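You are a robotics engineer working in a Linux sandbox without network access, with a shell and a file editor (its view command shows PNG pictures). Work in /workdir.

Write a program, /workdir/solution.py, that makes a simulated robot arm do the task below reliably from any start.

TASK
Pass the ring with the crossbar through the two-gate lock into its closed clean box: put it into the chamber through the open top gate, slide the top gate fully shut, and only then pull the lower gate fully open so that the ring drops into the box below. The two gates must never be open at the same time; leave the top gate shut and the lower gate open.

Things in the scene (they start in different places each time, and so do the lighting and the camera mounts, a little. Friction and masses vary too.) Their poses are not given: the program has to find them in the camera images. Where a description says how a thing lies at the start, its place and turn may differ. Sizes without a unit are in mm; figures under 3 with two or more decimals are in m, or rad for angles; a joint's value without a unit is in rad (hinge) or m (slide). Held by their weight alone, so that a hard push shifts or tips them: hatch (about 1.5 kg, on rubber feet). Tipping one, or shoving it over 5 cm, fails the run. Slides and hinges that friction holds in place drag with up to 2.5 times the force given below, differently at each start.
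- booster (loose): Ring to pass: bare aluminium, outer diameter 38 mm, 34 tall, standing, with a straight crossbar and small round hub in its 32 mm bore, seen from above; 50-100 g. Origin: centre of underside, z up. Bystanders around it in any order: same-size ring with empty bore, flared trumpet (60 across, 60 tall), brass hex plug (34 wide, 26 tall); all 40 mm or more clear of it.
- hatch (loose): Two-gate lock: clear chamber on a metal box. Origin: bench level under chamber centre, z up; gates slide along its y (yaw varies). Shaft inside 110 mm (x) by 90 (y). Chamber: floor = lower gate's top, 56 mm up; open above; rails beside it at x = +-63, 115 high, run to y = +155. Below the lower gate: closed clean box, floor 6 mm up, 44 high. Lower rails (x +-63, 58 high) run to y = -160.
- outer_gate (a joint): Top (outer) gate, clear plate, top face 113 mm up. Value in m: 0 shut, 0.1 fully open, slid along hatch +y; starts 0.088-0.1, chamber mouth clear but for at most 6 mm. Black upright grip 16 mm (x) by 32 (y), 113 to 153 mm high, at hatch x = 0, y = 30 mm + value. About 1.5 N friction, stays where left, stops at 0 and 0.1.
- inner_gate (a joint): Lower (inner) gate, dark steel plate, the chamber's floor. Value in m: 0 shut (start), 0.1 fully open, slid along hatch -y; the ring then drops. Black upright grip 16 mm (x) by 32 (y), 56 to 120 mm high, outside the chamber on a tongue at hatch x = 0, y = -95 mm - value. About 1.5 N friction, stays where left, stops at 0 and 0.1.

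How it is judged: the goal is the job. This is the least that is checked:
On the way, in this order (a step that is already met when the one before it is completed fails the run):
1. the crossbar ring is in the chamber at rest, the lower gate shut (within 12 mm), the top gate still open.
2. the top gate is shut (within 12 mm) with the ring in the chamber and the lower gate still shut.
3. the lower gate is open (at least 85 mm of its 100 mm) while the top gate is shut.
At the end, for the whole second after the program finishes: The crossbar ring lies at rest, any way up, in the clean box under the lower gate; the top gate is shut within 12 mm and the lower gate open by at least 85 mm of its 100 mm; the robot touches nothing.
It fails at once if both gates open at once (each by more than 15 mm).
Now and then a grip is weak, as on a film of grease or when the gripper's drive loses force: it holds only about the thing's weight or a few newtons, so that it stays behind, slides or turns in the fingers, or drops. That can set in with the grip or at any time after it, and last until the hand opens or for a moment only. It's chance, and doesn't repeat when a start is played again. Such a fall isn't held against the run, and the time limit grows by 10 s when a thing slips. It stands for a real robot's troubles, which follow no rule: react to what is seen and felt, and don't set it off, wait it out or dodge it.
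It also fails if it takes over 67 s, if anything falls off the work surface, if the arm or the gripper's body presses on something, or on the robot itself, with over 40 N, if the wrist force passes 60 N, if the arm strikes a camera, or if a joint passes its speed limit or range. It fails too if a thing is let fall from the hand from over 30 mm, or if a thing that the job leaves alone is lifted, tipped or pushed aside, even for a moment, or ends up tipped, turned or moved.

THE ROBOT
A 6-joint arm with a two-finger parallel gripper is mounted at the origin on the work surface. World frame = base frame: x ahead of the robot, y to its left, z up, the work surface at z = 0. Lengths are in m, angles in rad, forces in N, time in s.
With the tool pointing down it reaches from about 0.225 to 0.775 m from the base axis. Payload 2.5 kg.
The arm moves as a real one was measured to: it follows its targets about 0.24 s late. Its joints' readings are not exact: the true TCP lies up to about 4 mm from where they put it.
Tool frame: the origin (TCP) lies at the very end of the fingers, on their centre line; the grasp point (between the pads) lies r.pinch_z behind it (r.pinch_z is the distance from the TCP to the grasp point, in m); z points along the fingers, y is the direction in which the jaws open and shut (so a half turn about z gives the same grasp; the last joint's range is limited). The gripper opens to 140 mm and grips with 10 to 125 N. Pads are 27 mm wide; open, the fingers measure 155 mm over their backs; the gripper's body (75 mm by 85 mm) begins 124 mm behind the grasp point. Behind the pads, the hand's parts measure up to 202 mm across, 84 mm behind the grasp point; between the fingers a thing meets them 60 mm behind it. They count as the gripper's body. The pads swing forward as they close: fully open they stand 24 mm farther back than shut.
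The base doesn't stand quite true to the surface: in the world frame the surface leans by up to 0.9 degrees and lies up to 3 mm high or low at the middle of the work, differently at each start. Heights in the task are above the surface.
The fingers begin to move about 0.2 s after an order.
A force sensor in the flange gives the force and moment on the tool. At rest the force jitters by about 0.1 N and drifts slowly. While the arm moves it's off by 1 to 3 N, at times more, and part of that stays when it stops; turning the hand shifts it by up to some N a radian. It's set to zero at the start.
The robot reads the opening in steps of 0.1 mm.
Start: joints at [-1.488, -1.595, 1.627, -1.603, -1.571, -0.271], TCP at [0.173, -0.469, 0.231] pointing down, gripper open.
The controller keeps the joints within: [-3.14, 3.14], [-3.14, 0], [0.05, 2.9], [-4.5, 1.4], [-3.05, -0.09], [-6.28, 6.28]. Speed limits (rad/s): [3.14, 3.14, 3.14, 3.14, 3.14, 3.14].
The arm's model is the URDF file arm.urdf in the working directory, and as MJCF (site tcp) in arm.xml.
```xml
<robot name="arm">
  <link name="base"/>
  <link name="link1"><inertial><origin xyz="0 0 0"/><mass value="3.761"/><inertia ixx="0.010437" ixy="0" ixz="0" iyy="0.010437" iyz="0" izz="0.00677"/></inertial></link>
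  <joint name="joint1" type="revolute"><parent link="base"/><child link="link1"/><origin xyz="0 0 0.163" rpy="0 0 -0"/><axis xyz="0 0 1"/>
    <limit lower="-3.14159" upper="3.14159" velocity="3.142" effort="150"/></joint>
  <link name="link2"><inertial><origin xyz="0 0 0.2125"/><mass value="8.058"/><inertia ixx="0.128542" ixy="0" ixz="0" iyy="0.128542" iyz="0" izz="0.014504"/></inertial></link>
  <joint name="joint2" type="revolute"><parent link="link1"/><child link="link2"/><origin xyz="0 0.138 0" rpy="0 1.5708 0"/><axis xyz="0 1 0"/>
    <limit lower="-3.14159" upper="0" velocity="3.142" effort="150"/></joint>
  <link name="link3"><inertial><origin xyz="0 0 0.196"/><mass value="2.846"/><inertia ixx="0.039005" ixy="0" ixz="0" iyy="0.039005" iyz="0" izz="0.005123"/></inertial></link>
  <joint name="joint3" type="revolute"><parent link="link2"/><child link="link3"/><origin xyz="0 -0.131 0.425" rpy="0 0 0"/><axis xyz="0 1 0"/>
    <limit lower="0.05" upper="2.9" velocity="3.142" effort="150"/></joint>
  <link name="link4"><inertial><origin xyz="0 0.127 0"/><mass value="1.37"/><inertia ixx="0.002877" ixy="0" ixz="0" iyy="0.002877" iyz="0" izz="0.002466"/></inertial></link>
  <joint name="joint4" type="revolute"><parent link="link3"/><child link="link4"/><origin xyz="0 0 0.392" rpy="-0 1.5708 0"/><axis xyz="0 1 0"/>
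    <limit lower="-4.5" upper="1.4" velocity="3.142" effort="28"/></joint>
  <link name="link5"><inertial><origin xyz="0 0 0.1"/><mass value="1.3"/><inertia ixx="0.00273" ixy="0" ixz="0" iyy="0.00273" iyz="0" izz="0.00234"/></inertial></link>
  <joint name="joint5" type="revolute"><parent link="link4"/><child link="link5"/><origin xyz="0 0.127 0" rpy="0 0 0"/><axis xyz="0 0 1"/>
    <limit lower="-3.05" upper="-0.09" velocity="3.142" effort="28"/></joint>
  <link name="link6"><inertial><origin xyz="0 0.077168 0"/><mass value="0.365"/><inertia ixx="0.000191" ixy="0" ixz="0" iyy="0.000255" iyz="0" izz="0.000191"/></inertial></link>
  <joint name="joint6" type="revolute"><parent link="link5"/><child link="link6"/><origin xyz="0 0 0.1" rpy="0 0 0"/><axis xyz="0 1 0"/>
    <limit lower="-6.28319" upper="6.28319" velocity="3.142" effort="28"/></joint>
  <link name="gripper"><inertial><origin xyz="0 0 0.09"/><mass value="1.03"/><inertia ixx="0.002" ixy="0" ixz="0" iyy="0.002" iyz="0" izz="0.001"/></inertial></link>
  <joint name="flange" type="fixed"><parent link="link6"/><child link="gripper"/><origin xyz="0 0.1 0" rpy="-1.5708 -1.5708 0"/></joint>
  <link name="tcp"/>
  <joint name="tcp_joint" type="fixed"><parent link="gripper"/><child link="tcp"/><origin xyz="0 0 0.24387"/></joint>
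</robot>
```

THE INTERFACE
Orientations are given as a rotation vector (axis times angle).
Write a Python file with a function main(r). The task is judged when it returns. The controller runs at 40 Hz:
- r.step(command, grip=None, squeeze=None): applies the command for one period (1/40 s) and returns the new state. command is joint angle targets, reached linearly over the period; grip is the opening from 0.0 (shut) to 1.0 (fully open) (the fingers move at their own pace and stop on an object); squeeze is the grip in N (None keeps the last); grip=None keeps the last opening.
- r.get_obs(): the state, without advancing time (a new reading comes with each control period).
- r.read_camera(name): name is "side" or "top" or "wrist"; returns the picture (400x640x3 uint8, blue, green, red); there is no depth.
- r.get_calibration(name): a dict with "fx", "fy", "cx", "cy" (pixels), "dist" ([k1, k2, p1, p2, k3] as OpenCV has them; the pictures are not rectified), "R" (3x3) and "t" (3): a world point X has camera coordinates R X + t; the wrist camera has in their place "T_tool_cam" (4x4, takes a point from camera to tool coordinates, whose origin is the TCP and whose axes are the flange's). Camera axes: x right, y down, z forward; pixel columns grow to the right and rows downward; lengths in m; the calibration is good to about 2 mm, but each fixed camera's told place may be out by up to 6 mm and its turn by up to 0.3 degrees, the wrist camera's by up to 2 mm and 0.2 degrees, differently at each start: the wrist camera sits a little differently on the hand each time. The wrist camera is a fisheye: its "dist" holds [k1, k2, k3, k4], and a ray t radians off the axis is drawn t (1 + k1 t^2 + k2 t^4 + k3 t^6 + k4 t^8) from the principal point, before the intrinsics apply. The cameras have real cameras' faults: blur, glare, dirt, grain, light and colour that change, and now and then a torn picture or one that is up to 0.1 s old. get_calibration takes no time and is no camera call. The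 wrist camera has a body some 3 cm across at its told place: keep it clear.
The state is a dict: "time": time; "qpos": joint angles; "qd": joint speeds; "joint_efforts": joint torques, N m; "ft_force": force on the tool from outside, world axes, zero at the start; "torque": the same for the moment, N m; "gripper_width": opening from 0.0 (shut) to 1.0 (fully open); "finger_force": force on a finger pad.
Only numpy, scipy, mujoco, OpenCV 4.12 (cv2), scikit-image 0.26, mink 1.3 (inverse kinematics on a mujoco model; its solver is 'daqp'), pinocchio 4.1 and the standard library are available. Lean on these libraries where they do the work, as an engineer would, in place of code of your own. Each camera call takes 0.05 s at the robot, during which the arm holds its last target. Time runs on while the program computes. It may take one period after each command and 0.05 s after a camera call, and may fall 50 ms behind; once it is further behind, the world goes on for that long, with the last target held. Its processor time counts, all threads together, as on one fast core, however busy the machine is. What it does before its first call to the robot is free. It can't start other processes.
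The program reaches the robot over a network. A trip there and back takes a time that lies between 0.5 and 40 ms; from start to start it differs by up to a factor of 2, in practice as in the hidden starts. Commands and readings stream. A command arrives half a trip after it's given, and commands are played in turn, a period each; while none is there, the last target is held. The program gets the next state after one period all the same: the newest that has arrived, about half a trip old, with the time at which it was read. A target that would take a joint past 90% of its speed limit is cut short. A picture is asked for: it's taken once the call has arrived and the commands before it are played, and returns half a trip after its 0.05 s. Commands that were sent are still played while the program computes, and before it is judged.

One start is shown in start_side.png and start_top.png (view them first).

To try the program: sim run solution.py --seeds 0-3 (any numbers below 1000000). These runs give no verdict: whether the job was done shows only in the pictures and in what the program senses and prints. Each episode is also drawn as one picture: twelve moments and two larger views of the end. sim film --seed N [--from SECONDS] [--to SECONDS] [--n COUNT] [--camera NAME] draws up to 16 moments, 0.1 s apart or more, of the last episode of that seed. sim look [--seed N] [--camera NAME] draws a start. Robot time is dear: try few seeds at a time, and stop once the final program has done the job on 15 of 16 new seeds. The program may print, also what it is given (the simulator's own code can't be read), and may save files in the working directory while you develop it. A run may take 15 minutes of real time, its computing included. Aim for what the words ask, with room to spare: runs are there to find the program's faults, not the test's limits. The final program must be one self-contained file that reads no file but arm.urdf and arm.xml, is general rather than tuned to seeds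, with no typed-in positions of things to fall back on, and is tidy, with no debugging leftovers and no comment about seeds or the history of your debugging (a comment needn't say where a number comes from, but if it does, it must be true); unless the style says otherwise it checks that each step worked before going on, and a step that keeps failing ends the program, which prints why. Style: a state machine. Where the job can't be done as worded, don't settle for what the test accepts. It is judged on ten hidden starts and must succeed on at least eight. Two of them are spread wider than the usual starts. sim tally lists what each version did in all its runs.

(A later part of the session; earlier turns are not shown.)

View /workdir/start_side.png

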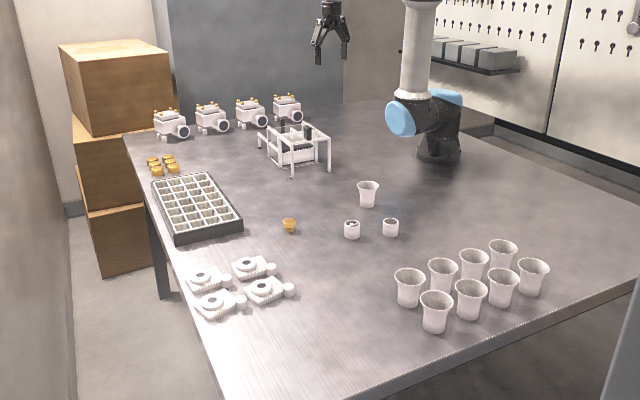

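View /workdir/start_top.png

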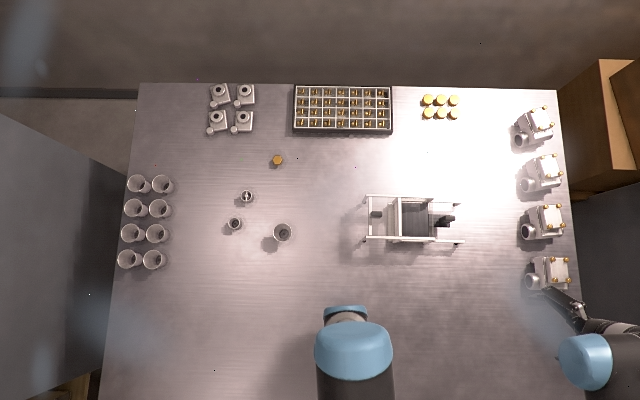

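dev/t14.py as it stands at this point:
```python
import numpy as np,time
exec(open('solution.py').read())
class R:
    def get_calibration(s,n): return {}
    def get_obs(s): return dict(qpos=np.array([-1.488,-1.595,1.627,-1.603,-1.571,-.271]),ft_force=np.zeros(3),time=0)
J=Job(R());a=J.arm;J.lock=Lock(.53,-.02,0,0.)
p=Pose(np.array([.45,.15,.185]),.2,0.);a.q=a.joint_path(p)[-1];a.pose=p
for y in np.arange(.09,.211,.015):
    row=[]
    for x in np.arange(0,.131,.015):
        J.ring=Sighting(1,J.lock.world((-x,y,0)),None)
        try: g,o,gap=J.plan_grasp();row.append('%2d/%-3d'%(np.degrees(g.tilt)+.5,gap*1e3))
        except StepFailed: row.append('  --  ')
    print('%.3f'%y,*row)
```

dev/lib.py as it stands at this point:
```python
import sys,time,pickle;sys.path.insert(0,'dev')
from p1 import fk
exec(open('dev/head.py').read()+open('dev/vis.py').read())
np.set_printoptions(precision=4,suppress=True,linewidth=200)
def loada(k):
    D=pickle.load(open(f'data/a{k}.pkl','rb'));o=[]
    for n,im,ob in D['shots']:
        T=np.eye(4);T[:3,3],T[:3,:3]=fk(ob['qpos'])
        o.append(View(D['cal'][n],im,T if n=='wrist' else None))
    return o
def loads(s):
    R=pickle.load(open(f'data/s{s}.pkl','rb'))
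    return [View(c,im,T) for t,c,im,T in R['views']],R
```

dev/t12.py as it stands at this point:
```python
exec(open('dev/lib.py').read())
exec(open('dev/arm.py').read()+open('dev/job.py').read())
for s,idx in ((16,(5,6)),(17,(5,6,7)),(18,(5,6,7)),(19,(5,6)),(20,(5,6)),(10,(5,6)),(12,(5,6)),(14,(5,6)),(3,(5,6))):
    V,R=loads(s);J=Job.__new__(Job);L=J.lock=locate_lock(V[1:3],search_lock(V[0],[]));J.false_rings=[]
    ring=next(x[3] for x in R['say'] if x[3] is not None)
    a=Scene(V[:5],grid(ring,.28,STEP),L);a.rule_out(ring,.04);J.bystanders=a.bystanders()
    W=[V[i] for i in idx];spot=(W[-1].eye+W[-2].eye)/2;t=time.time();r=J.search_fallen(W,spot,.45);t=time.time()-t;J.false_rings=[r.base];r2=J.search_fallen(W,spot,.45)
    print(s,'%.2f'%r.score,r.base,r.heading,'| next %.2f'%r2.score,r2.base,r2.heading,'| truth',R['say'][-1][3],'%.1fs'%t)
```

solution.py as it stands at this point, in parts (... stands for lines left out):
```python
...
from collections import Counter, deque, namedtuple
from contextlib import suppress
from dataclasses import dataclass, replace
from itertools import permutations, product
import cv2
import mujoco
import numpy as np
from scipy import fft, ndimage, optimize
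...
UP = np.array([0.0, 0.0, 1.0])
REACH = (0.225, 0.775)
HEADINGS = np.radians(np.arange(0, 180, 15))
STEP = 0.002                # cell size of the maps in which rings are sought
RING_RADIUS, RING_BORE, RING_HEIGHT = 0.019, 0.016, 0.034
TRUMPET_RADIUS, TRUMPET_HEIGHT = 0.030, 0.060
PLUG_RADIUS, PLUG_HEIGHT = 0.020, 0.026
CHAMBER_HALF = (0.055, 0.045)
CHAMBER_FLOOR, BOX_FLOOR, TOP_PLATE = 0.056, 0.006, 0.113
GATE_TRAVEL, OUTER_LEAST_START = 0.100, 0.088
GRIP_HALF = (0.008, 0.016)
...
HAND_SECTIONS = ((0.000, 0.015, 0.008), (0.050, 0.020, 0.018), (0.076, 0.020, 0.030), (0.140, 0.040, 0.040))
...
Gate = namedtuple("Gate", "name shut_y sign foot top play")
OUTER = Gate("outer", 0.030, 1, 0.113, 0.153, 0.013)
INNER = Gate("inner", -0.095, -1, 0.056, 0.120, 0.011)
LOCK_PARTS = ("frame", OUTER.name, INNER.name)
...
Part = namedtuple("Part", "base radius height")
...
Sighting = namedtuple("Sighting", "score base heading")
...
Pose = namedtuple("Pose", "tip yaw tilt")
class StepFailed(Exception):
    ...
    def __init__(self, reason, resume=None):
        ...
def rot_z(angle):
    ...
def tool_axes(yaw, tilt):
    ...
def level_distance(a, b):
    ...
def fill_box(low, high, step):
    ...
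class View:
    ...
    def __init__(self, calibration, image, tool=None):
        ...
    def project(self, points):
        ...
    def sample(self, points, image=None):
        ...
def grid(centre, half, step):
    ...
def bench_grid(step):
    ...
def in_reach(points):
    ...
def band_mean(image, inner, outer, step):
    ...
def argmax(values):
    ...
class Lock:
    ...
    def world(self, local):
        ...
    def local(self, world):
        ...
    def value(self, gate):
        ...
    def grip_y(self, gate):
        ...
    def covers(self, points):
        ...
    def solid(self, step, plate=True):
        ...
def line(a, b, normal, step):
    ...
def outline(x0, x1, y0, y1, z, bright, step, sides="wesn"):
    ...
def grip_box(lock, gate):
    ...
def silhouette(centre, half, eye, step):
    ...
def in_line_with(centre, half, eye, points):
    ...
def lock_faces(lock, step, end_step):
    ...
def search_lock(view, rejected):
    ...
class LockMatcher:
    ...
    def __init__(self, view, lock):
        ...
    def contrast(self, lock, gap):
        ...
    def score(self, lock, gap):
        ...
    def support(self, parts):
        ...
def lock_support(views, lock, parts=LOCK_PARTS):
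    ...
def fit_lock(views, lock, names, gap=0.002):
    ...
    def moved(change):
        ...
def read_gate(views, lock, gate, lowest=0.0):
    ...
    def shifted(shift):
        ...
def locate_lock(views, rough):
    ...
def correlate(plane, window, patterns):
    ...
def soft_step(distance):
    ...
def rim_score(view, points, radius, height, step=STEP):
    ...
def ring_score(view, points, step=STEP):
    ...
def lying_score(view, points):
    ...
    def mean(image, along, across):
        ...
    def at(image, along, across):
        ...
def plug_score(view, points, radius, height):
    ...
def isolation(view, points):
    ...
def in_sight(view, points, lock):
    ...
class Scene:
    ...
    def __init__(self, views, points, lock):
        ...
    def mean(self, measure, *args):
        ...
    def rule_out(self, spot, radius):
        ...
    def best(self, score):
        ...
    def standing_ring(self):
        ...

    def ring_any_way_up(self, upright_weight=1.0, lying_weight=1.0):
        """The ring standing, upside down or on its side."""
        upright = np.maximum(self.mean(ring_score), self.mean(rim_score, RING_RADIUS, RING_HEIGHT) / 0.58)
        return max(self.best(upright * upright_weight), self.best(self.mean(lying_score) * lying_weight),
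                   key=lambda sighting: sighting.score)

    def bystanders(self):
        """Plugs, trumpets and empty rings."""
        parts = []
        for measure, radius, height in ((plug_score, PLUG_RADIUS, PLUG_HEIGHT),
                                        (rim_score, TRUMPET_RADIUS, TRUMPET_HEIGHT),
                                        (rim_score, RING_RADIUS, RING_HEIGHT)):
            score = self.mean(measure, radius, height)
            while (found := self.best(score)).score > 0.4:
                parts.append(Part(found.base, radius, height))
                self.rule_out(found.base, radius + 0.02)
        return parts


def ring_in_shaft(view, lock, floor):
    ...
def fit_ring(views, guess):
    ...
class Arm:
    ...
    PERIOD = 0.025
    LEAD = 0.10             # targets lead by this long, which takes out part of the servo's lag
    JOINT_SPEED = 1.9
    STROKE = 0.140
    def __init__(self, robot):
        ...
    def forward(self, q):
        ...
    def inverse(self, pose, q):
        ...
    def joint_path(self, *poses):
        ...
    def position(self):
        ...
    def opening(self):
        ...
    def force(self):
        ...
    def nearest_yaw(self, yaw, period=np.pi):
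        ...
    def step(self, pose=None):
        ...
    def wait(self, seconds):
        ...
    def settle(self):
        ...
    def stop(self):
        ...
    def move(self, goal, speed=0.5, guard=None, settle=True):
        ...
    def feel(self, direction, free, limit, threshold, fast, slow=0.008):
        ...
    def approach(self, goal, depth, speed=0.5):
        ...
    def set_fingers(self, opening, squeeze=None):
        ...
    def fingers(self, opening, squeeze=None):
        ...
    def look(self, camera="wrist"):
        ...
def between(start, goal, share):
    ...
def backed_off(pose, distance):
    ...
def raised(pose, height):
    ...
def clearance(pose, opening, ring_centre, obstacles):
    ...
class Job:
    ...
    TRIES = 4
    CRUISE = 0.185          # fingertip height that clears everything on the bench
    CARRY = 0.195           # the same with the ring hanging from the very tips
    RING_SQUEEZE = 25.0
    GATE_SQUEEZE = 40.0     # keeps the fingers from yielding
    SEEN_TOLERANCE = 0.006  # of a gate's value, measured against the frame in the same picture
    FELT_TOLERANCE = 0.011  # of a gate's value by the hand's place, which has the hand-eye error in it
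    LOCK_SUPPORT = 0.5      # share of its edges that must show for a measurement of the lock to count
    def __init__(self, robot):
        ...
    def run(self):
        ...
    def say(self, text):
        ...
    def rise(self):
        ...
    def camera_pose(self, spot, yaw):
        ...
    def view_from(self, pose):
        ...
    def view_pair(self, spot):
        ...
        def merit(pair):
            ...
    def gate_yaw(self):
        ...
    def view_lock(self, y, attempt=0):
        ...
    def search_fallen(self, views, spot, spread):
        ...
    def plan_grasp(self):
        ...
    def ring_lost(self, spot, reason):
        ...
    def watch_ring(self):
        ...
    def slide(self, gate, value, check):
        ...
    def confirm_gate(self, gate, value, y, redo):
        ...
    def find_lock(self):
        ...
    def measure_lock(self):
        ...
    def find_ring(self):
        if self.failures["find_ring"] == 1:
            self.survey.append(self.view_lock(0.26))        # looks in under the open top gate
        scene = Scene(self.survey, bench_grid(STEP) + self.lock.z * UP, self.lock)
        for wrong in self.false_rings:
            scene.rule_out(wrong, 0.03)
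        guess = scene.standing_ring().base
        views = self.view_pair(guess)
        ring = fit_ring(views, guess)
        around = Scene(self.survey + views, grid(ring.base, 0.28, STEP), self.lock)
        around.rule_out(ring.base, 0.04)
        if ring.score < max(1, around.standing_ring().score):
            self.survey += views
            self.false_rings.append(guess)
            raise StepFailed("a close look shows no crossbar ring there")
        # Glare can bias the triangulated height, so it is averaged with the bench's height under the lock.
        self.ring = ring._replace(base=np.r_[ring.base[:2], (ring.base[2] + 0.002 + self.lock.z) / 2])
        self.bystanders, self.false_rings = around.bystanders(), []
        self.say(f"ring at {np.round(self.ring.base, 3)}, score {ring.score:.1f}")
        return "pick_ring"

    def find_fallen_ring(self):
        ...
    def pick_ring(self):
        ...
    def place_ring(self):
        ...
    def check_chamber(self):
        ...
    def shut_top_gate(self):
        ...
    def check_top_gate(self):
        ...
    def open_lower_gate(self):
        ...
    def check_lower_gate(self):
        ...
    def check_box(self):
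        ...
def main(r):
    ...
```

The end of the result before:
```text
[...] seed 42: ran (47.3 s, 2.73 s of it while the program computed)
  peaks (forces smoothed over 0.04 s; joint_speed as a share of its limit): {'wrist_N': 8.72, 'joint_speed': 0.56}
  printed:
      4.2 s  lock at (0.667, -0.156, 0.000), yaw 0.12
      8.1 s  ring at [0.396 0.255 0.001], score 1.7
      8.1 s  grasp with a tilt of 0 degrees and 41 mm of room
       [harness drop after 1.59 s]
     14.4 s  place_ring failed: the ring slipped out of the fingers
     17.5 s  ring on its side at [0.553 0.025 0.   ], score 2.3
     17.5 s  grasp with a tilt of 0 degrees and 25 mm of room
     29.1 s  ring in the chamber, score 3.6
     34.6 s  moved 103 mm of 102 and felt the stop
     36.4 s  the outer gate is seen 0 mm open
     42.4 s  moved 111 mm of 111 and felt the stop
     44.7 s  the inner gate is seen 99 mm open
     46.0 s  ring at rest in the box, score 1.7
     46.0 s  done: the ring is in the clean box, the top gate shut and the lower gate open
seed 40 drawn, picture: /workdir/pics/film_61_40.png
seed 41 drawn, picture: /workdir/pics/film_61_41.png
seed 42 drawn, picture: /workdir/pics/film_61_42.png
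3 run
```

```bash
cd /workdir; cat > dev/t15.py <<'E'
import pickle,numpy as np
exec(open('dev/t14.py').read().split("J.lock=Lock")[0].rstrip(';'))
np.set_printoptions(precision=4,suppress=True,linewidth=200)
Rr=pickle.load(open('data/s13.pkl','rb'));V=[View(c,im,T) for t,c,im,T in Rr['views']];L=np.array(Rr['log'])
print(L[(L[:,0]>14.7)&(L[:,0]<15.55)][:,[0,4,5,6,7,8,9,10,11]])
x=next(x for x in Rr['say'] if x[3] is not None);J.lock=Lock(**x[2]);J.ring=Sighting(1,x[3],None)
ar=Scene(V[:5],grid(x[3],.28,STEP),J.lock);ar.rule_out(x[3],.04);B=ar.bystanders()
print('ring',J.lock.local(x[3]));[print(J.lock.local(b.base),b.radius) for b in B]
p=Pose(np.array([.45,.15,.185]),.2,0.);a.q=a.joint_path(p)[-1];a.pose=p
for bs in ([],B[:1],B):
    J.bystanders=bs;g,o,gap=J.plan_grasp();print(J.lock.local(g.tip),g.yaw-J.lock.yaw,g.tilt,o,gap)
E
python dev/t15.py
```

```text
[[14.7083  0.5888  0.1103  0.0198  0.3486  3.36   -2.6237  0.052   0.    ]
 [14.7333  0.5888  0.1103  0.0198  0.3312  3.4393 -2.4013  0.052   0.    ]
 [14.7583  0.5888  0.1103  0.0198  0.371   3.2962 -2.4619  0.052   0.    ]
 [14.7833  0.5889  0.1103  0.0197  0.6823  3.3685 -2.576   0.052   0.    ]
 [14.8083  0.5889  0.1102  0.0197  0.4058  3.401  -2.3968  0.052   0.    ]
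 [14.8333  0.5889  0.1102  0.0197  0.4101  3.2909 -2.4668  0.052   0.    ]
 [14.8583  0.5889  0.1102  0.0197  0.2934  3.3748 -2.5686  0.052   0.    ]
 [14.8833  0.5889  0.1102  0.0197  0.3155  3.256  -2.4346  0.052   0.    ]
 [14.9083  0.5889  0.1102  0.0197  0.228   3.6    -2.4715  0.052   0.    ]
 [14.9333  0.5889  0.1102  0.0197  0.2511  3.3267 -2.4622  0.0496  0.    ]
 [14.9583  0.5889  0.1102  0.0197  0.5793  3.4928 -2.4047  0.0441  0.    ]
 [14.9833  0.5889  0.1102  0.0197 -5.2996  4.765  -1.2571  0.0381  8.6296]
 [15.0083  0.589   0.1102  0.0199 -0.0734  3.1565 -1.7701  0.0369 26.3004]
 [15.0333  0.589   0.1102  0.0199  0.1372  3.2821 -0.7812  0.0369 26.3607]
 [15.0583  0.589   0.1102  0.0199  0.1395  3.3544 -0.914   0.0369 26.3721]
 [15.0833  0.589   0.1102  0.0199 -0.0673  3.4317 -0.846   0.0369 26.371 ]
 [15.1083  0.589   0.1102  0.0199  0.1508  3.4708 -0.9301  0.0369 26.3715]
 [15.1333  0.589   0.1102  0.0199  0.1276  3.6973 -0.8296  0.0369 26.3717]
 [15.1583  0.589   0.1102  0.0199  0.1166  3.6977 -0.7433  0.0369 26.3722]
 [15.1833  0.589   0.1102  0.0199  0.1814  3.9678 -2.4493  0.0369 25.4668]
 [15.2083  0.5888  0.1104  0.0199 -1.0878  2.017  -3.4052  0.0353 19.7239]
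 [15.2333  0.5887  0.1107  0.0201  0.2373  2.5203 -3.8873  0.0353 19.7356]
 [15.2583  0.5885  0.1114  0.0207  0.3349  2.3663 -4.2008  0.0356 14.5324]
 [15.2833  0.5883  0.1124  0.0218  0.4868  1.6672 -3.9623  0.036   6.1857]
 [15.3083  0.588   0.114   0.0234  0.136   1.7431 -3.1259  0.0362  3.447 ]
 [15.3333  0.5877  0.1161  0.0255  0.3447  1.8415 -2.9537  0.0363  2.7524]
 [15.3583  0.5874  0.1187  0.0282  0.0571  2.3992 -2.6025  0.0363  2.5185]
 [15.3833  0.587   0.1219  0.0313  0.372   2.7946 -2.8409  0.0363  2.099 ]
 [15.4083  0.5866  0.1256  0.035   0.7362  2.4022 -2.7384  0.0363  1.1653]
 [15.4333  0.5861  0.1298  0.0392  0.6206  2.5863 -3.4525  0.0353  0.    ]
 [15.4583  0.5856  0.1344  0.0439  1.0628  2.2646 -3.7121  0.0278  0.    ]
 [15.4833  0.5851  0.1395  0.0489  0.6334  3.4544 -3.4385  0.0176  0.    ]
 [15.5083  0.5845  0.145   0.0544 -0.0502  2.9104 -3.5624  0.0075  0.    ]
 [15.5333  0.5838  0.1509  0.0603  0.2242  2.2765 -3.6195  0.0013  0.    ]]
ring [-0.004   0.1356  0.001 ]
[-0.0014  0.2006  0.001 ] 0.02
[-0.029   0.3603  0.001 ] 0.03
[-0.1523  0.2916  0.001 ] 0.019
[0.2089 0.0355 0.001 ] 0.019
[0.2025 0.079  0.001 ] 0.019
[0.0039 0.0963 0.001 ] 0.019
[-0.0704  0.1338  0.001 ] 0.019
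[-0.0039  0.1327  0.0207] -1.555382975564507 0.7853981633974483 0.052 0.01073950173314795
[-0.0039  0.1333  0.0196] -1.555382975564507 0.6108652381980153 0.064 0.004739501733147928
Traceback (most recent call last):
  File "/workdir/dev/t15.py", line 11, in <module>
    J.bystanders=bs;g,o,gap=J.plan_grasp();print(J.lock.local(g.tip),g.yaw-J.lock.yaw,g.tilt,o,gap)
                            ~~~~~~~~~~~~^^
  File "<string>", line 890, in plan_grasp
StepFailed: there is no room for the hand around the ring
```

```bash
cd /workdir; python - <<'E'
exec(open('dev/ed.py').read())
s=open('dev/vis.py').read()
s=sub(s,'''        """Plugs, trumpets and empty rings."""''','''        """Plugs, trumpets and empty rings.  One of each is expected; any more must show plainly."""''')
s=sub(s,'''            score = self.mean(measure, radius, height)
            while (found := self.best(score)).score > 0.4:
''','''            score, needed = self.mean(measure, radius, height), 0.4
            while (found := self.best(score)).score > needed:
                needed = 0.55
''')
open('dev/vis.py','w').write(s)
s=open('dev/job.py').read()
s=sub(s,"around.rule_out(ring.base, 0.04)","around.rule_out(ring.base, 0.055)")
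open('dev/job.py','w').write(s)
E
cat dev/head.py dev/vis.py dev/arm.py dev/job.py > solution.py; python dev/t15.py | tail -7
cat > dev/t16.py <<'E'
exec(open('dev/lib.py').read())
for s in '0 13 16 17 18 19 20 21 22 23 24 25 30 31 32 33 34 35 40 41 42'.split():
    V,R=loads(s);x=next(x for x in R['say'] if x[3] is not None);L=Lock(**x[2])
    a=Scene(V[:5],grid(x[3],.28,STEP),L);a.rule_out(x[3],.055)
    print(s,*['%s%.2f@(%.2f,%.2f)'%({.02:'P',.03:'T',.019:'R'}[b.radius],level_distance(b.base,x[3]),*b.base[:2]) for b in a.bystanders()])
E
python dev/t16.py
```

```text
ring [-0.004   0.1356  0.001 ]
[-0.0014  0.2006  0.001 ] 0.02
[-0.029   0.3603  0.001 ] 0.03
[-0.1523  0.2916  0.001 ] 0.019
[-0.0039  0.1327  0.0207] -1.555382975564507 0.7853981633974483 0.052 0.01073950173314795
[-0.0039  0.1333  0.0196] -1.555382975564507 0.6108652381980153 0.064 0.004739501733147928
[-0.0039  0.1333  0.0196] -1.555382975564507 0.6108652381980153 0.064 0.004739501733147928
0 P0.22@(0.46,0.21) T0.36@(0.31,0.61) R0.14@(0.58,0.25)
13 P0.07@(0.60,0.18) T0.23@(0.60,0.34) R0.22@(0.46,0.29)
16 P0.10@(0.61,0.36) T0.12@(0.48,0.31) R0.13@(0.45,0.23)
17 P0.26@(0.65,0.21) T0.14@(0.40,0.17) R0.20@(0.61,0.28)
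18 P0.16@(0.64,0.20) T0.15@(0.51,0.26) R0.17@(0.45,0.33)
19 P0.08@(0.62,0.39) T0.12@(0.63,0.21) R0.14@(0.46,0.24)
20 P0.24@(0.56,0.18) T0.13@(0.48,0.31) R0.24@(0.45,0.20)
21 P0.14@(0.45,0.21) T0.19@(0.47,0.31) R0.18@(0.55,0.32)
22 P0.21@(0.44,0.34) T0.16@(0.55,0.36) R0.11@(0.50,0.21)
23 P0.15@(0.47,0.22) T0.13@(0.47,0.30) R0.09@(0.62,0.18)
24 P0.08@(0.41,0.24) T0.13@(0.50,0.33) R0.16@(0.61,0.31)
25 P0.28@(0.62,0.28) T0.27@(0.59,0.19) R0.17@(0.48,0.18)
30 P0.09@(0.57,0.23) T0.23@(0.47,0.33) R0.19@(0.59,0.32)
31 P0.14@(0.46,0.31) T0.25@(0.61,0.21) R0.22@(0.56,0.31)
32 P0.23@(0.60,0.31) T0.13@(0.47,0.20) R0.28@(0.64,0.22)
33 P0.10@(0.48,0.34) T0.12@(0.61,0.35) R0.08@(0.46,0.23)
34 P0.20@(0.51,0.18) T0.17@(0.58,0.20) R0.07@(0.59,0.30)
35 P0.07@(0.58,0.34) T0.13@(0.58,0.15) R0.14@(0.47,0.20)
40 P0.17@(0.58,0.35) T0.17@(0.45,0.19) T0.27@(0.32,0.60) T0.25@(0.40,0.60) R0.24@(0.57,0.16)
41 P0.22@(0.57,0.35) T0.12@(0.63,0.23) R0.17@(0.51,0.30)
42 P0.21@(0.58,0.37) T0.23@(0.61,0.17) R0.08@(0.46,0.30)
```

```bash
cd /workdir; python - <<'E'
exec(open('dev/ed.py').read())
s=open('dev/vis.py').read()
s=between(s,"    def bystanders","        for measure, radius",'''    def bystanders(self, lock):
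        """Plugs, trumpets and empty rings.  The lock's frame can mimic them, so there they must show more plainly."""
        weight = np.where(np.all(abs(lock.local(self.points)[..., :2]) < (0.09, 0.175), axis=-1), 0.65, 1)
        parts = []
''')
s=sub(s,'''            score, needed = self.mean(measure, radius, height), 0.4
            while (found := self.best(score)).score > needed:
                needed = 0.55
''','''            score = self.mean(measure, radius, height) * weight
            while (found := self.best(score)).score > 0.4:
''')
open('dev/vis.py','w').write(s)
s=open('dev/job.py').read()
s=sub(s,"around.bystanders()","around.bystanders(self.lock)")
open('dev/job.py','w').write(s)
E
sed -i 's/ar.bystanders()/ar.bystanders(J.lock)/' dev/t15.py; sed -i 's/a.bystanders()/a.bystanders(L)/' dev/t16.py
cat dev/head.py dev/vis.py dev/arm.py dev/job.py > solution.py; awk 'length>120' solution.py; python dev/t15.py | tail -9; python dev/t16.py | head -4; cat dev/job.py
```

```text
ring [-0.004   0.1356  0.001 ]
[-0.0014  0.2006  0.001 ] 0.02
[-0.029   0.3603  0.001 ] 0.03
[-0.1523  0.2916  0.001 ] 0.019
[0.2089 0.0355 0.001 ] 0.019
[0.2025 0.079  0.001 ] 0.019
[-0.0039  0.1327  0.0207] -1.555382975564507 0.7853981633974483 0.052 0.01073950173314795
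[-0.0039  0.1333  0.0196] -1.555382975564507 0.6108652381980153 0.064 0.004739501733147928
[-0.0039  0.1333  0.0196] -1.555382975564507 0.6108652381980153 0.064 0.004739501733147928
0 P0.22@(0.46,0.21) T0.36@(0.31,0.61) T0.30@(0.34,0.56) R0.14@(0.58,0.25)
13 P0.07@(0.60,0.18) T0.23@(0.60,0.34) R0.22@(0.46,0.29) R0.24@(0.78,-0.02) R0.21@(0.78,0.03)
16 P0.10@(0.61,0.36) T0.12@(0.48,0.31) R0.13@(0.45,0.23) R0.32@(0.78,0.01) R0.28@(0.78,0.06)
17 P0.26@(0.65,0.21) T0.14@(0.40,0.17) R0.20@(0.61,0.28)
# ---------------------------------------------------------------- the job

class Job:
    """The state machine.  Each state is a method that returns the next state's name or raises StepFailed."""

    TRIES = 4
    CRUISE = 0.185          # fingertip height that clears everything on the bench
    CARRY = 0.195           # the same with the ring hanging from the very tips
    RING_SQUEEZE = 25.0
    GATE_SQUEEZE = 40.0     # keeps the fingers from yielding
    SEEN_TOLERANCE = 0.006  # of a gate's value, measured against the frame in the same picture
    FELT_TOLERANCE = 0.011  # of a gate's value by the hand's place, which has the hand-eye error in it
    LOCK_SUPPORT = 0.5      # share of its edges that must show for a measurement of the lock to count

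    def __init__(self, robot):
        self.arm = Arm(robot)
        self.failures = Counter()
        self.survey = []        # views of the bench before anything is moved, the top camera's first
        self.lock = None
        self.false_locks = []
        self.ring = None        # latest Sighting
        self.false_rings = []
        self.bystanders = []
        self.lost_at = None
        self.fall_views = []
        self.gate_felt_home = False
        self.hang = 0.0         # how far the held ring reaches below the fingertips

    def run(self):
        state = "find_lock"
        while state != "done":
            self.say(state)
            try:
                state = getattr(self, state)()
            except StepFailed as failure:
                self.say(f"{state} failed: {failure}")
                self.failures[state] += 1
                self.arm.watch = None
                self.rise()
                if self.failures[state] == self.TRIES:
                    self.say(f"giving up, as {state} keeps failing: {failure}")
                    return
                state = failure.resume or state
        self.say("done: the ring is in the clean box, the top gate shut and the lower gate open")

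    def say(self, text):
        print(f"{self.arm.state['time']:5.1f} s  {text}")

    # ---- looking

    def rise(self):
        if self.arm.pose.tip[2] < self.CRUISE - 0.001:
            self.arm.move(raised(self.arm.pose, self.CRUISE), settle=False)

    def camera_pose(self, spot, yaw):
        """The hand's pose with the wrist camera as nearly above a spot as the reach allows, and the camera's place."""
        offset = tool_axes(yaw, 0) @ self.arm.calibration["wrist"]["T_tool_cam"][:3, 3]
        tip = (spot - offset)[:2]
        radius = np.linalg.norm(tip)
        tip = np.r_[tip * np.clip(radius, REACH[0] + 0.04, REACH[1] - 0.03) / radius, self.CRUISE]
        return Pose(tip, yaw, 0.0), tip + offset

    def view_from(self, pose):
        self.rise()
        self.arm.set_fingers(Arm.STROKE)
        self.arm.move(pose)
        return self.arm.look()

    def view_pair(self, spot):
        """Two wrist pictures of a spot, from well apart and with none of the lock in the way."""
        yaw = self.arm.nearest_yaw(np.arctan2(spot[1], spot[0]), 2 * np.pi)
        target = spot + RING_HEIGHT * UP
        parts = self.lock.solid(0.008, plate=False) - target
        parts = parts[parts[:, 2] > 0]
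        options = []
        for reach, angle in product((0.08, 0.13, 0.18), np.radians(np.arange(0, 360, 30))):
            pose, eye = self.camera_pose(spot + reach * rot_z(yaw + angle)[:, 0], yaw)
            ray = (eye - target) / (eye - target)[2]
            gap = level_distance(parts, np.outer(parts[:, 2], ray)).min(initial=1)
            hand_in_way = max(0, (eye - spot) @ rot_z(yaw)[:, 0] - 0.10)
            options.append((pose, 20 * min(gap, 0.024) - level_distance(eye, spot) - 5 * hand_in_way))

        def merit(pair):
            (a, merit_a), (b, merit_b) = pair
            baseline = level_distance(a.tip, b.tip)
            journey = level_distance(self.arm.pose.tip, a.tip) + baseline
            return merit_a + merit_b + 2 * min(baseline, 0.16) - 0.3 * journey

        return [self.view_from(pose) for pose, _ in max(permutations(options, 2), key=merit)]

    def gate_yaw(self):
        """The yaw with the jaws along the gates' travel and the camera on the side away from the base."""
        outward = rot_z(self.lock.yaw)[:2, 0] @ (self.lock.x, self.lock.y) > 0
        return self.arm.nearest_yaw(self.lock.yaw + (0 if outward else np.pi), 2 * np.pi)

    def view_lock(self, y, attempt=0):
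        """A wrist picture from above the lock's centre line; further attempts look from aside, to escape glare."""
        aside = 0.03 * ((attempt + 1) % 3 - 1)
        return self.view_from(self.camera_pose(self.lock.world((aside, y + aside, 0)), self.gate_yaw())[0])

    def search_fallen(self, views, spot, spread):
        """The best sighting of the dropped ring around a spot, on the bench or on the open top gate."""
        bench = Scene(views, grid(np.r_[spot[:2], self.lock.z], spread + 0.04, STEP), self.lock)
        plate = Scene(views, grid(self.lock.world((0, self.lock.outer, TOP_PLATE)), 0.12, STEP), self.lock)
        plate.free &= np.all(abs(self.lock.local(plate.points) - (0, self.lock.outer, TOP_PLATE)) < 0.058, axis=-1)
        for part in self.bystanders:
            bench.rule_out(part.base, part.radius + 0.012)
        for scene, wrong in product((bench, plate), self.false_rings):
            scene.rule_out(wrong, 0.02)
        plate.free &= level_distance(plate.points, self.lost_at) < 0.2
        for scene in (bench, plate):
            scene.free &= level_distance(scene.points, spot) < spread
        weight = np.minimum(1.3 * bench.mean(isolation), 1)
        return max(bench.ring_any_way_up(weight, weight), plate.ring_any_way_up(), key=lambda sighting: sighting.score)

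    # ---- handling

    def plan_grasp(self):
        """The reachable grasp with most room around it; the hand tilts only to get under or past something."""
        arm, ring = self.arm, self.ring
        obstacles = [self.lock.solid(0.008)]
        for base, radius, height in self.bystanders:
            points = fill_box((-radius, -radius, 0), (radius, radius, height), 0.007)
            obstacles.append(base + points[level_distance(points, 0) < 1.1 * radius])
        obstacles = np.vstack(obstacles)
        obstacles = obstacles[np.argsort(level_distance(obstacles, ring.base))[:2500]]
        if ring.heading is None:
            rise, yaws = 0.014, [(angle, 0) for angle in np.radians(np.arange(0, 360, 7.5))]
        else:       # best square across the ring, next best on its ends
            rise, yaws = 0.011, [(ring.heading + quarter * np.pi / 2 + skew, 0.004 * (quarter % 2) + 0.015 * abs(skew))
                                 for quarter in range(4) for skew in (-0.25, 0, 0.25)]
        options = []
        for tilt in np.radians((0, 15, 25, 35, 45, 55)):
            # Where room is short, the ring may be taken less deep between the pads, or off their middle.
            shifts = (0, -0.007, 0.007) if tilt == 0 else (0, -0.007)
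            for (yaw, cost), opening, shift in product(yaws, (0.064, 0.052), shifts):
                ahead = 0.004 * np.sin(tilt) + shift
                tip = ring.base + (rise + 0.008 * np.sin(tilt)) * UP + ahead * rot_z(yaw)[:, 0]
                pose = Pose(tip, arm.nearest_yaw(yaw, 2 * np.pi if tilt else np.pi), tilt)
                gap = clearance(pose, opening, ring.base + RING_HEIGHT / 2 * UP, obstacles)
                merit = (min(gap, 0.012) + 0.2 * min(gap, 0.035) + 0.3 * opening - cost - 0.5 * abs(shift)
                         - 0.008 * tilt - 0.0005 * abs(pose.yaw - arm.pose.yaw))
                if gap > 0.002:
                    options.append((merit, pose, opening, gap))
            if any(gap > 0.015 and opening > 0.06 for _, _, opening, gap in options):
                break
        for _, pose, opening, gap in sorted(options, key=lambda option: -option[0]):
            with suppress(StepFailed):
                arm.joint_path(raised(pose, self.CARRY), pose)
                return pose, opening, gap
        raise StepFailed("there is no room for the hand around the ring")

    def ring_lost(self, spot, reason):
        """The failure that starts a new search for the ring around a spot."""
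        self.lost_at, self.fall_views = np.r_[spot[:2], self.lock.z], []
        return StepFailed(reason, "find_fallen_ring")

    def watch_ring(self):
        if self.arm.opening < 0.025:
            raise self.ring_lost(self.arm.position, "the ring slipped out of the fingers")

    def slide(self, gate, value, check):
        """Slides a gate by its grip to the stop at `value`, and goes on to the state `check` whatever happens.

        The fingers straddle the grip and one pad drives it.  Clamped, the grip would make the light lock
        follow the hand's path, which is never quite true to the rails, and lift it off its feet.
        """
        arm, lock = self.arm, self.lock
        # The slight downward slope makes the pad's friction press the lock onto the bench.
        direction = gate.sign * (1 if value else -1) * rot_z(lock.yaw)[:, 1] - 0.016 * UP
        travel, depth = abs(value - lock.value(gate)) + gate.play, 0.020
        grip = Pose(lock.world((0, lock.grip_y(gate), gate.top - depth)), self.gate_yaw(), 0.0)
        self.gate_felt_home = False
        arm.set_fingers(2 * (GRIP_HALF[1] + gate.play), self.GATE_SQUEEZE)
        try:
            arm.move(raised(grip, self.CRUISE))
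            arm.approach(grip, depth)
            stopped = arm.feel(direction, travel - 0.006, travel + 0.006, threshold=2.0, fast=0.06)
        except StepFailed as failure:
            raise StepFailed(failure, check) from failure
        short = travel - (arm.pose.tip - grip.tip) @ direction
        if max(arm.pad_forces) > 0.3:       # the grip is against the pad, so the hand's place tells the gate's
            self.lock = replace(lock, **{gate.name: abs(value - max(short, 0))})
            self.gate_felt_home = short < self.FELT_TOLERANCE
        self.say(f"moved {1000 * (travel - short):.0f} mm of {1000 * travel:.0f} "
                 f"and felt {'the' if stopped else 'no'} stop")
        arm.move(arm.pose._replace(tip=arm.pose.tip - gate.play * direction), settle=False)
        self.rise()
        return check

    def confirm_gate(self, gate, value, y, redo):
        """Fails, to the state `redo`, unless a gate was both felt to reach `value` and is seen to be there."""
        views = []
        for attempt, spot in enumerate((y, gate.shut_y + gate.sign * GATE_TRAVEL)):
            views.append(self.view_lock(spot, attempt))
            lock = read_gate(views, self.lock, gate)
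            clear = lock_support(views, lock) > self.LOCK_SUPPORT
            if clear and self.gate_felt_home and abs(lock.value(gate) - value) < self.SEEN_TOLERANCE:
                self.lock = lock
                self.say(f"the {gate.name} gate is seen {round(1000 * lock.value(gate))} mm open")
                return
        if not clear:
            raise StepFailed("the lock does not show clearly")
        self.lock = lock
        raise StepFailed(f"the {gate.name} gate is seen {round(1000 * lock.value(gate))} mm open, and was "
                         f"{'' if self.gate_felt_home else 'not '}felt to reach its stop", redo)

    # ---- states

    def find_lock(self):
        self.survey = self.survey[:1] or [self.arm.look("top")]
        self.lock = search_lock(self.survey[0], self.false_locks)
        return "measure_lock"

    def measure_lock(self):
        views = [self.view_lock(y) for y in (-0.07, 0.12)]
        rough, self.lock = self.lock, locate_lock(views, self.lock)
        if lock_support(views, self.lock) < self.LOCK_SUPPORT:
            self.false_locks.append(rough)
            raise StepFailed("the wrist camera sees no lock there", "find_lock")
        self.survey += views
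        self.say(f"lock at ({self.lock.x:.3f}, {self.lock.y:.3f}, {self.lock.z:.3f}), yaw {self.lock.yaw:.2f}")
        return "find_ring"

    def find_ring(self):
        if self.failures["find_ring"] == 1:
            self.survey.append(self.view_lock(0.26))        # looks in under the open top gate
        scene = Scene(self.survey, bench_grid(STEP) + self.lock.z * UP, self.lock)
        for wrong in self.false_rings:
            scene.rule_out(wrong, 0.03)
        guess = scene.standing_ring().base
        views = self.view_pair(guess)
        ring = fit_ring(views, guess)
        around = Scene(self.survey + views, grid(ring.base, 0.28, STEP), self.lock)
        around.rule_out(ring.base, 0.055)
        if ring.score < max(1, around.standing_ring().score):
            self.survey += views
            self.false_rings.append(guess)
            raise StepFailed("a close look shows no crossbar ring there")
        # Glare can bias the triangulated height, so it is averaged with the bench's height under the lock.
        self.ring = ring._replace(base=np.r_[ring.base[:2], (ring.base[2] + 0.002 + self.lock.z) / 2])
        self.bystanders, self.false_rings = around.bystanders(self.lock), []
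        self.say(f"ring at {np.round(self.ring.base, 3)}, score {ring.score:.1f}")
        return "pick_ring"

    def find_fallen_ring(self):
        spot, first_try = self.lost_at, not self.fall_views
        if not first_try or level_distance(spot, self.lock.world((0, 0, 0))) < 0.15:
            self.fall_views.append(self.view_lock(0))
            if ring_in_shaft(self.fall_views[-1], self.lock, CHAMBER_FLOOR).score > 1:
                return "check_chamber"
        if first_try:
            self.fall_views += self.view_pair(spot)
        ring = self.search_fallen(self.fall_views[-3:], spot, 0.15)
        if ring.score < 1.3:
            ring = self.search_fallen(self.fall_views[-3:], spot, 0.45)
        if ring.score < 1.3 or level_distance(ring.base, spot) > 0.06 or not first_try:
            guess = ring.base
            self.fall_views += self.view_pair(guess)
            ring = self.search_fallen(self.fall_views[-2:], guess, 0.04)
            if ring.score < 1:
                self.false_rings.append(guess)
                raise StepFailed("the dropped ring is not in sight")
        self.ring = ring
        self.say(f"ring {'standing' if ring.heading is None else 'on its side'} at {np.round(ring.base, 3)}, "
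                 f"score {ring.score:.1f}")
        return "pick_ring"

    def pick_ring(self):
        arm = self.arm
        try:
            grasp, opening, gap = self.plan_grasp()
            self.say(f"grasp with a tilt of {np.degrees(grasp.tilt):.0f} degrees and {1000 * gap:.0f} mm of room")
            arm.set_fingers(opening)
            arm.move(raised(grasp, self.CRUISE), settle=gap < 0.015)
            top = RING_HEIGHT if self.ring.heading is None else 2 * RING_RADIUS
            depth = (self.ring.base[2] + top - grasp.tip[2]) / np.cos(grasp.tilt) + RING_RADIUS * np.sin(grasp.tilt)
            arm.approach(grasp, depth, speed=0.5 if gap > 0.015 else 0.12)
        except StepFailed as failure:
            raise self.ring_lost(self.ring.base, failure) from failure
        arm.fingers(0, self.RING_SQUEEZE)
        width, firm = arm.opening, arm.state["finger_force"] > self.RING_SQUEEZE / 2
        if not (0.028 < width < 0.044 and firm):
            arm.fingers(opening)
            if width < 0.01:
                self.false_rings.append(self.ring.base)
            raise self.ring_lost(self.ring.base, f"no firm hold on the ring (fingers {1000 * width:.0f} mm apart)")
        self.false_rings = []
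        self.hang = grasp.tip[2] - self.ring.base[2] + 0.008 * np.sin(grasp.tilt)
        return "place_ring"

    def place_ring(self):
        arm, lock = self.arm, self.lock
        arm.watch = self.watch_ring
        arm.move(raised(arm.pose, self.CARRY), settle=False)
        down = Pose(lock.world((0, -0.004, CHAMBER_FLOOR + self.hang)), arm.nearest_yaw(lock.yaw + np.pi / 2), 0.0)
        arm.move(raised(down, self.CARRY), speed=0.35, settle=False)
        # The floor is felt for from well above, as the ring may have slid down in the fingers.
        arm.move(backed_off(down, 0.028))
        arm.wait(0.1)
        arm.feel(-UP, 0.022, 0.028 + self.hang - 0.005, threshold=2.5, fast=0.03)
        arm.watch = None
        arm.fingers(0.056)
        self.rise()
        return "check_chamber"

    def check_chamber(self):
        tried = self.failures["check_chamber"]
        ring = ring_in_shaft(self.view_lock(0.02, tried), self.lock, CHAMBER_FLOOR)
        if ring.score < 1:
            reason = "the ring does not show in the chamber"
            if tried:
                raise self.ring_lost(self.lock.world((0, 0, 0)), reason)
            raise StepFailed(reason)
        self.say(f"ring in the chamber, score {ring.score:.1f}")
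        return "shut_top_gate"

    def shut_top_gate(self):
        return self.slide(OUTER, 0, "check_top_gate")

    def check_top_gate(self):
        self.confirm_gate(OUTER, 0, 0.025, "shut_top_gate")
        return "open_lower_gate"

    def open_lower_gate(self):
        return self.slide(INNER, GATE_TRAVEL, "check_lower_gate")

    def check_lower_gate(self):
        self.confirm_gate(INNER, GATE_TRAVEL, -0.02, "open_lower_gate")
        return "check_box"

    def check_box(self):
        first = ring_in_shaft(self.view_lock(-0.02, self.failures["check_box"]), self.lock, BOX_FLOOR)
        self.arm.wait(0.6)
        second = ring_in_shaft(self.arm.look(), self.lock, BOX_FLOOR)
        if max(first.score, second.score) < 1:
            raise StepFailed("the ring does not show in the box")
        if level_distance(first.base, second.base) > 1.5 * STEP:
            raise StepFailed("the ring is still rolling")
        self.say(f"ring at rest in the box, score {second.score:.1f}")
        return "done"


def main(r):
    Job(r).run()
```

```bash
cd /workdir; md5sum solution.py; sim run solution.py --seeds 200-215 > f3.txt; grep -E "^seed [0-9]+:|peaks|failed|giving|tilt|seen|done|no stop|Error|Trace" f3.txt | sed 's/peaks.*{/{/; s/done:.*/done/' | tr -s ' ' | tr '\n' '|' | sed 's/|seed/\nseed/g; s/grasp with a//g; s/the \(outer\|inner\) gate is seen/\1/g'; python - <<'E'
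import re,cv2,numpy as np
F=re.findall(r'seed (\d+) drawn, picture: (\S+)',open('f3.txt').read())
T=[]
for s,f in F:
    im=cv2.imread(f)[675:,:600];c=cv2.resize(im[120:270,120:420],(480,240),interpolation=cv2.INTER_CUBIC);cv2.putText(c,s,(5,20),0,.7,(0,0,255),2);T.append(c)
cv2.imwrite('m.png',np.vstack([np.hstack(T[i:i+4]) for i in range(0,16,4)]))
E
echo; sim tally | tail -25
```

View /workdir/m.png

```text
6fd0ede16e0e57f8c009c5a3e85f0218  solution.py
seed 200: ran (37.94 s, 2.34 s of it while the program computed)| {'wrist_N': 8.62, 'joint_speed': 0.56}| 8.0 s  tilt of 0 degrees and 44 mm of room| 27.2 s outer 1 mm open| 35.3 s inner 99 mm open| 36.6 s done
seed 201: ran (39.83 s, 2.7 s of it while the program computed)| {'wrist_N': 8.98, 'joint_speed': 0.56}| 8.1 s  tilt of 0 degrees and 38 mm of room| 29.1 s outer 0 mm open| 37.2 s inner 99 mm open| 38.5 s done
seed 202: ran (37.88 s, 2.36 s of it while the program computed)| {'wrist_N': 7.33, 'joint_speed': 0.56}| 7.8 s  tilt of 0 degrees and 35 mm of room| 27.2 s outer 1 mm open| 35.3 s inner 100 mm open| 36.6 s done
seed 203: ran (39.15 s, 2.92 s of it while the program computed)| {'wrist_N': 8.13, 'joint_speed': 0.56}| 8.4 s  tilt of 0 degrees and 36 mm of room| 28.7 s outer 2 mm open| 36.5 s inner 100 mm open| 37.9 s done
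seed 204: ran (38.27 s, 2.37 s of it while the program computed)| {'wrist_N': 9.31, 'joint_speed': 0.56}| 8.0 s  tilt of 0 degrees and 28 mm of room| 27.6 s outer 0 mm open| 35.7 s inner 99 mm open| 37.0 s done
seed 205: ran (39.43 s, 2.42 s of it while the program computed)| {'wrist_N': 9.61, 'joint_speed': 0.56}| 7.5 s  tilt of 0 degrees and 38 mm of room| 28.7 s outer 1 mm open| 36.8 s inner 99 mm open| 38.1 s done
seed 206: ran (38.27 s, 2.43 s of it while the program computed)| {'wrist_N': 9.2, 'joint_speed': 0.57}| 7.4 s  tilt of 0 degrees and 90 mm of room| 27.5 s outer 1 mm open| 35.5 s inner 100 mm open| 37.0 s done
seed 207: ran (37.9 s, 2.38 s of it while the program computed)| {'wrist_N': 10.75, 'joint_speed': 0.56}| 7.4 s  tilt of 0 degrees and 46 mm of room| 27.1 s outer 1 mm open| 35.2 s inner 100 mm open| 36.6 s done
seed 208: ran (38.18 s, 2.08 s of it while the program computed)| {'wrist_N': 10.25, 'joint_speed': 0.57}| 7.7 s  tilt of 0 degrees and 104 mm of room| 27.7 s outer 0 mm open| 35.6 s inner 99 mm open| 36.9 s done
seed 209: ran (37.96 s, 2.36 s of it while the program computed)| {'wrist_N': 11.16, 'joint_speed': 0.56}| 7.9 s  tilt of 0 degrees and 65 mm of room| 27.3 s outer 1 mm open| 35.2 s inner 100 mm open| 36.7 s done
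seed 210: ran (37.05 s, 1.91 s of it while the program computed)| {'wrist_N': 9.3, 'joint_speed': 0.57}| 7.2 s  tilt of 0 degrees and 33 mm of room| 26.8 s outer 2 mm open| 34.5 s inner 99 mm open| 35.8 s done
seed 211: ran (39.26 s, 2.19 s of it while the program computed)| {'wrist_N': 12.21, 'joint_speed': 0.56}| 7.8 s  tilt of 0 degrees and 100 mm of room| 28.5 s outer 0 mm open| 36.6 s inner 99 mm open| 38.0 s done
seed 212: ran (37.43 s, 2.22 s of it while the program computed)| {'wrist_N': 10.25, 'joint_speed': 0.56}| 7.2 s  tilt of 0 degrees and 32 mm of room| 26.8 s outer 2 mm open| 34.7 s inner 100 mm open| 36.1 s done
seed 213: ran (38.14 s, 2.29 s of it while the program computed)| {'wrist_N': 10.06, 'joint_speed': 0.56}| 8.0 s  tilt of 0 degrees and 37 mm of room| 27.6 s outer 0 mm open| 35.6 s inner 99 mm open| 36.8 s done
seed 214: ran (40.53 s, 2.58 s of it while the program computed)| {'wrist_N': 9.74, 'joint_speed': 0.56}| 7.6 s  tilt of 0 degrees and 30 mm of room| 27.6 s outer 1 mm open| 36.9 s inner 97 mm open| 39.2 s done
seed 215: ran (38.43 s, 1.96 s of it while the program computed)| {'wrist_N': 9.02, 'joint_speed': 0.56}| 7.5 s  tilt of 0 degrees and 37 mm of room| 27.6 s outer 1 mm open| 35.8 s inner 100 mm open| 37.1 s done|
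versions 1-2: 5 runs
version 3, dev/run.py: 1 runs, on seeds 0; peak wrist force 32 N, highest fall 8 mm, largest shift of a thing to be left alone 0 mm
version 4, dev/run.py: 4 runs, on seeds 0-3; peak wrist force 64 N, highest fall 11 mm, largest shift of a thing to be left alone 0 mm
version 5, dev/run.py: 6 runs, on seeds 3-8; peak wrist force 10 N, highest fall 14 mm, largest shift of a thing to be left alone 0 mm
version 6, dev/run.py: 6 runs, on seeds 10-15; peak wrist force 4 N, highest fall 145 mm, largest shift of a thing to be left alone 0 mm
version 7, dev/run.py: 2 runs, on seeds 0,13; peak wrist force 9 N, highest fall 12 mm, largest shift of a thing to be left alone 0 mm
version 8, dev/run.py: 6 runs, on seeds 16-21; peak wrist force 26 N, highest fall 139 mm, largest shift of a thing to be left alone 0 mm
version 9, dev/run.py: 4 runs, on seeds 22-25; peak wrist force 13 N, highest fall 160 mm, largest shift of a thing to be left alone 0 mm
version 10, dev/run.py: 7 runs, on seeds 24,30-35; peak wrist force 11 N, highest fall 14 mm, largest shift of a thing to be left alone 0 mm
version 11, solution.py: 16 runs, on seeds 100-115; peak wrist force 13 N, highest fall 12 mm, largest shift of a thing to be left alone 0 mm
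version 12, dev/run.py: 1 runs, on seeds 13; peak wrist force 8 N, highest fall 10 mm, largest shift of a thing to be left alone 0 mm
version 13, dev/run.py: 3 runs, on seeds 40-42; peak wrist force 9 N, highest fall 139 mm, largest shift of a thing to be left alone 0 mm
version 14, solution.py as it stands: 16 runs, on seeds 200-215; peak wrist force 12 N, highest fall 13 mm, largest shift of a thing to be left alone 0 mm
```

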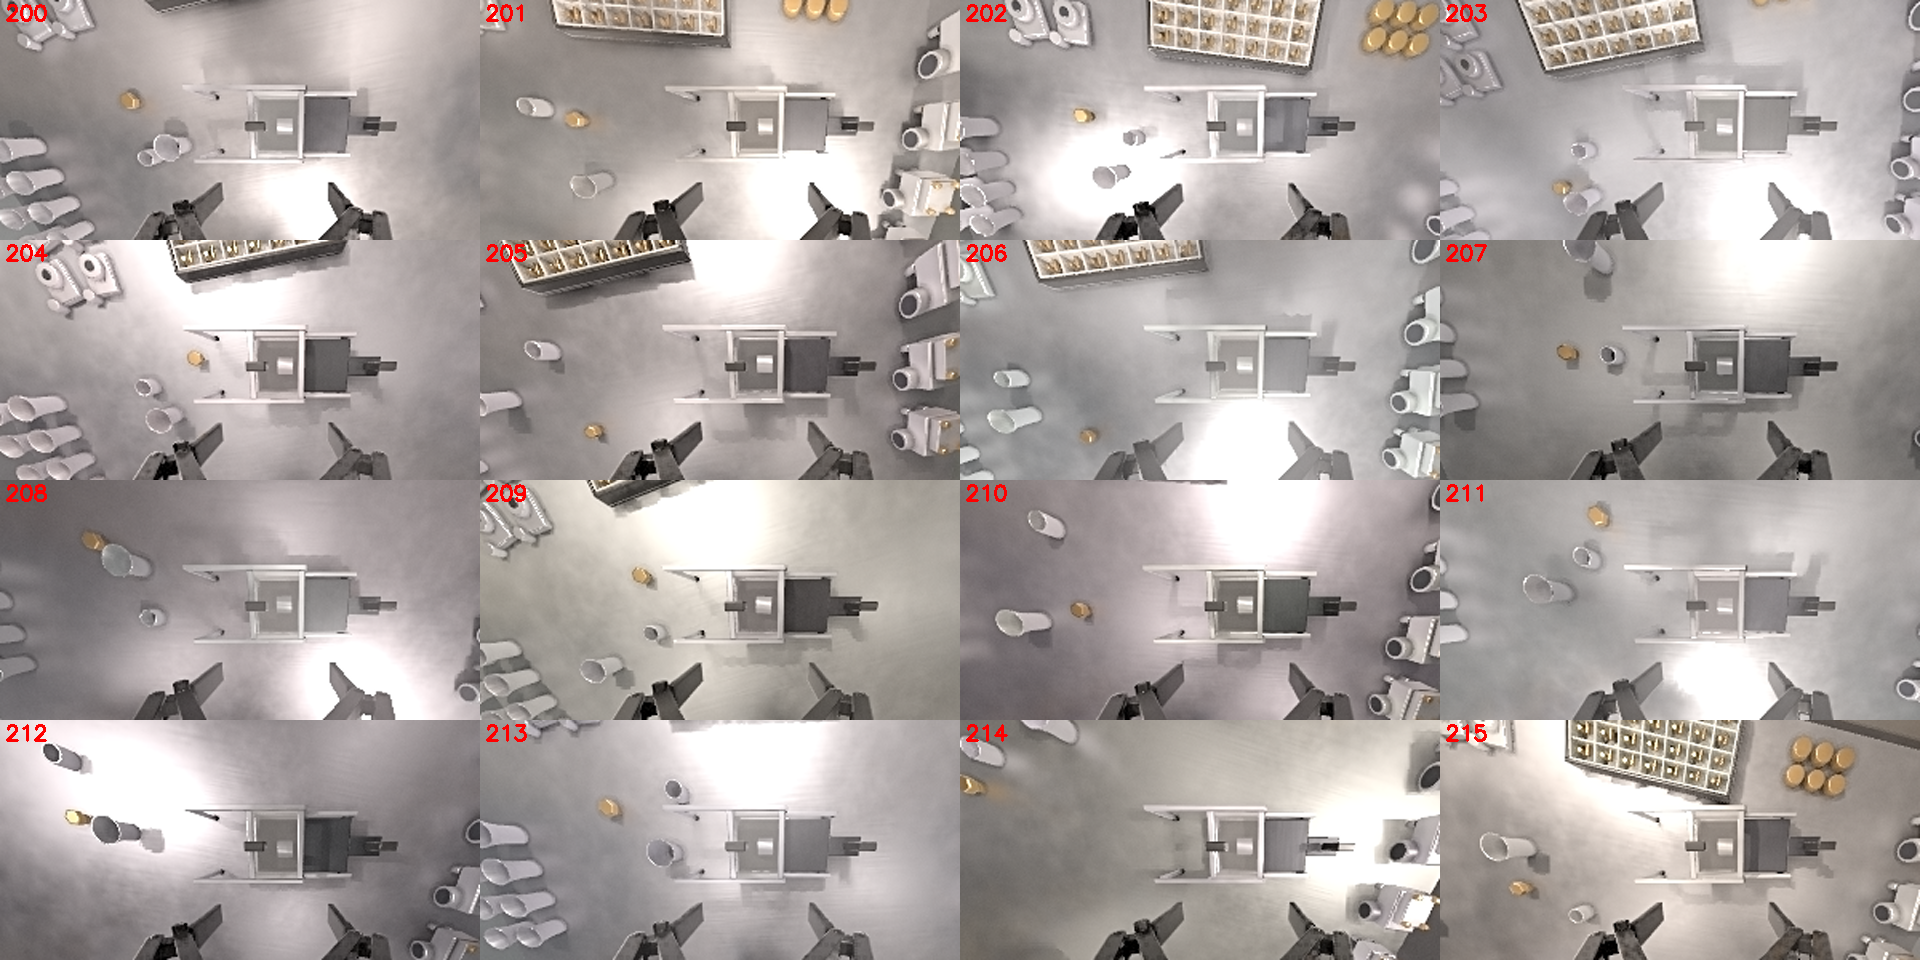

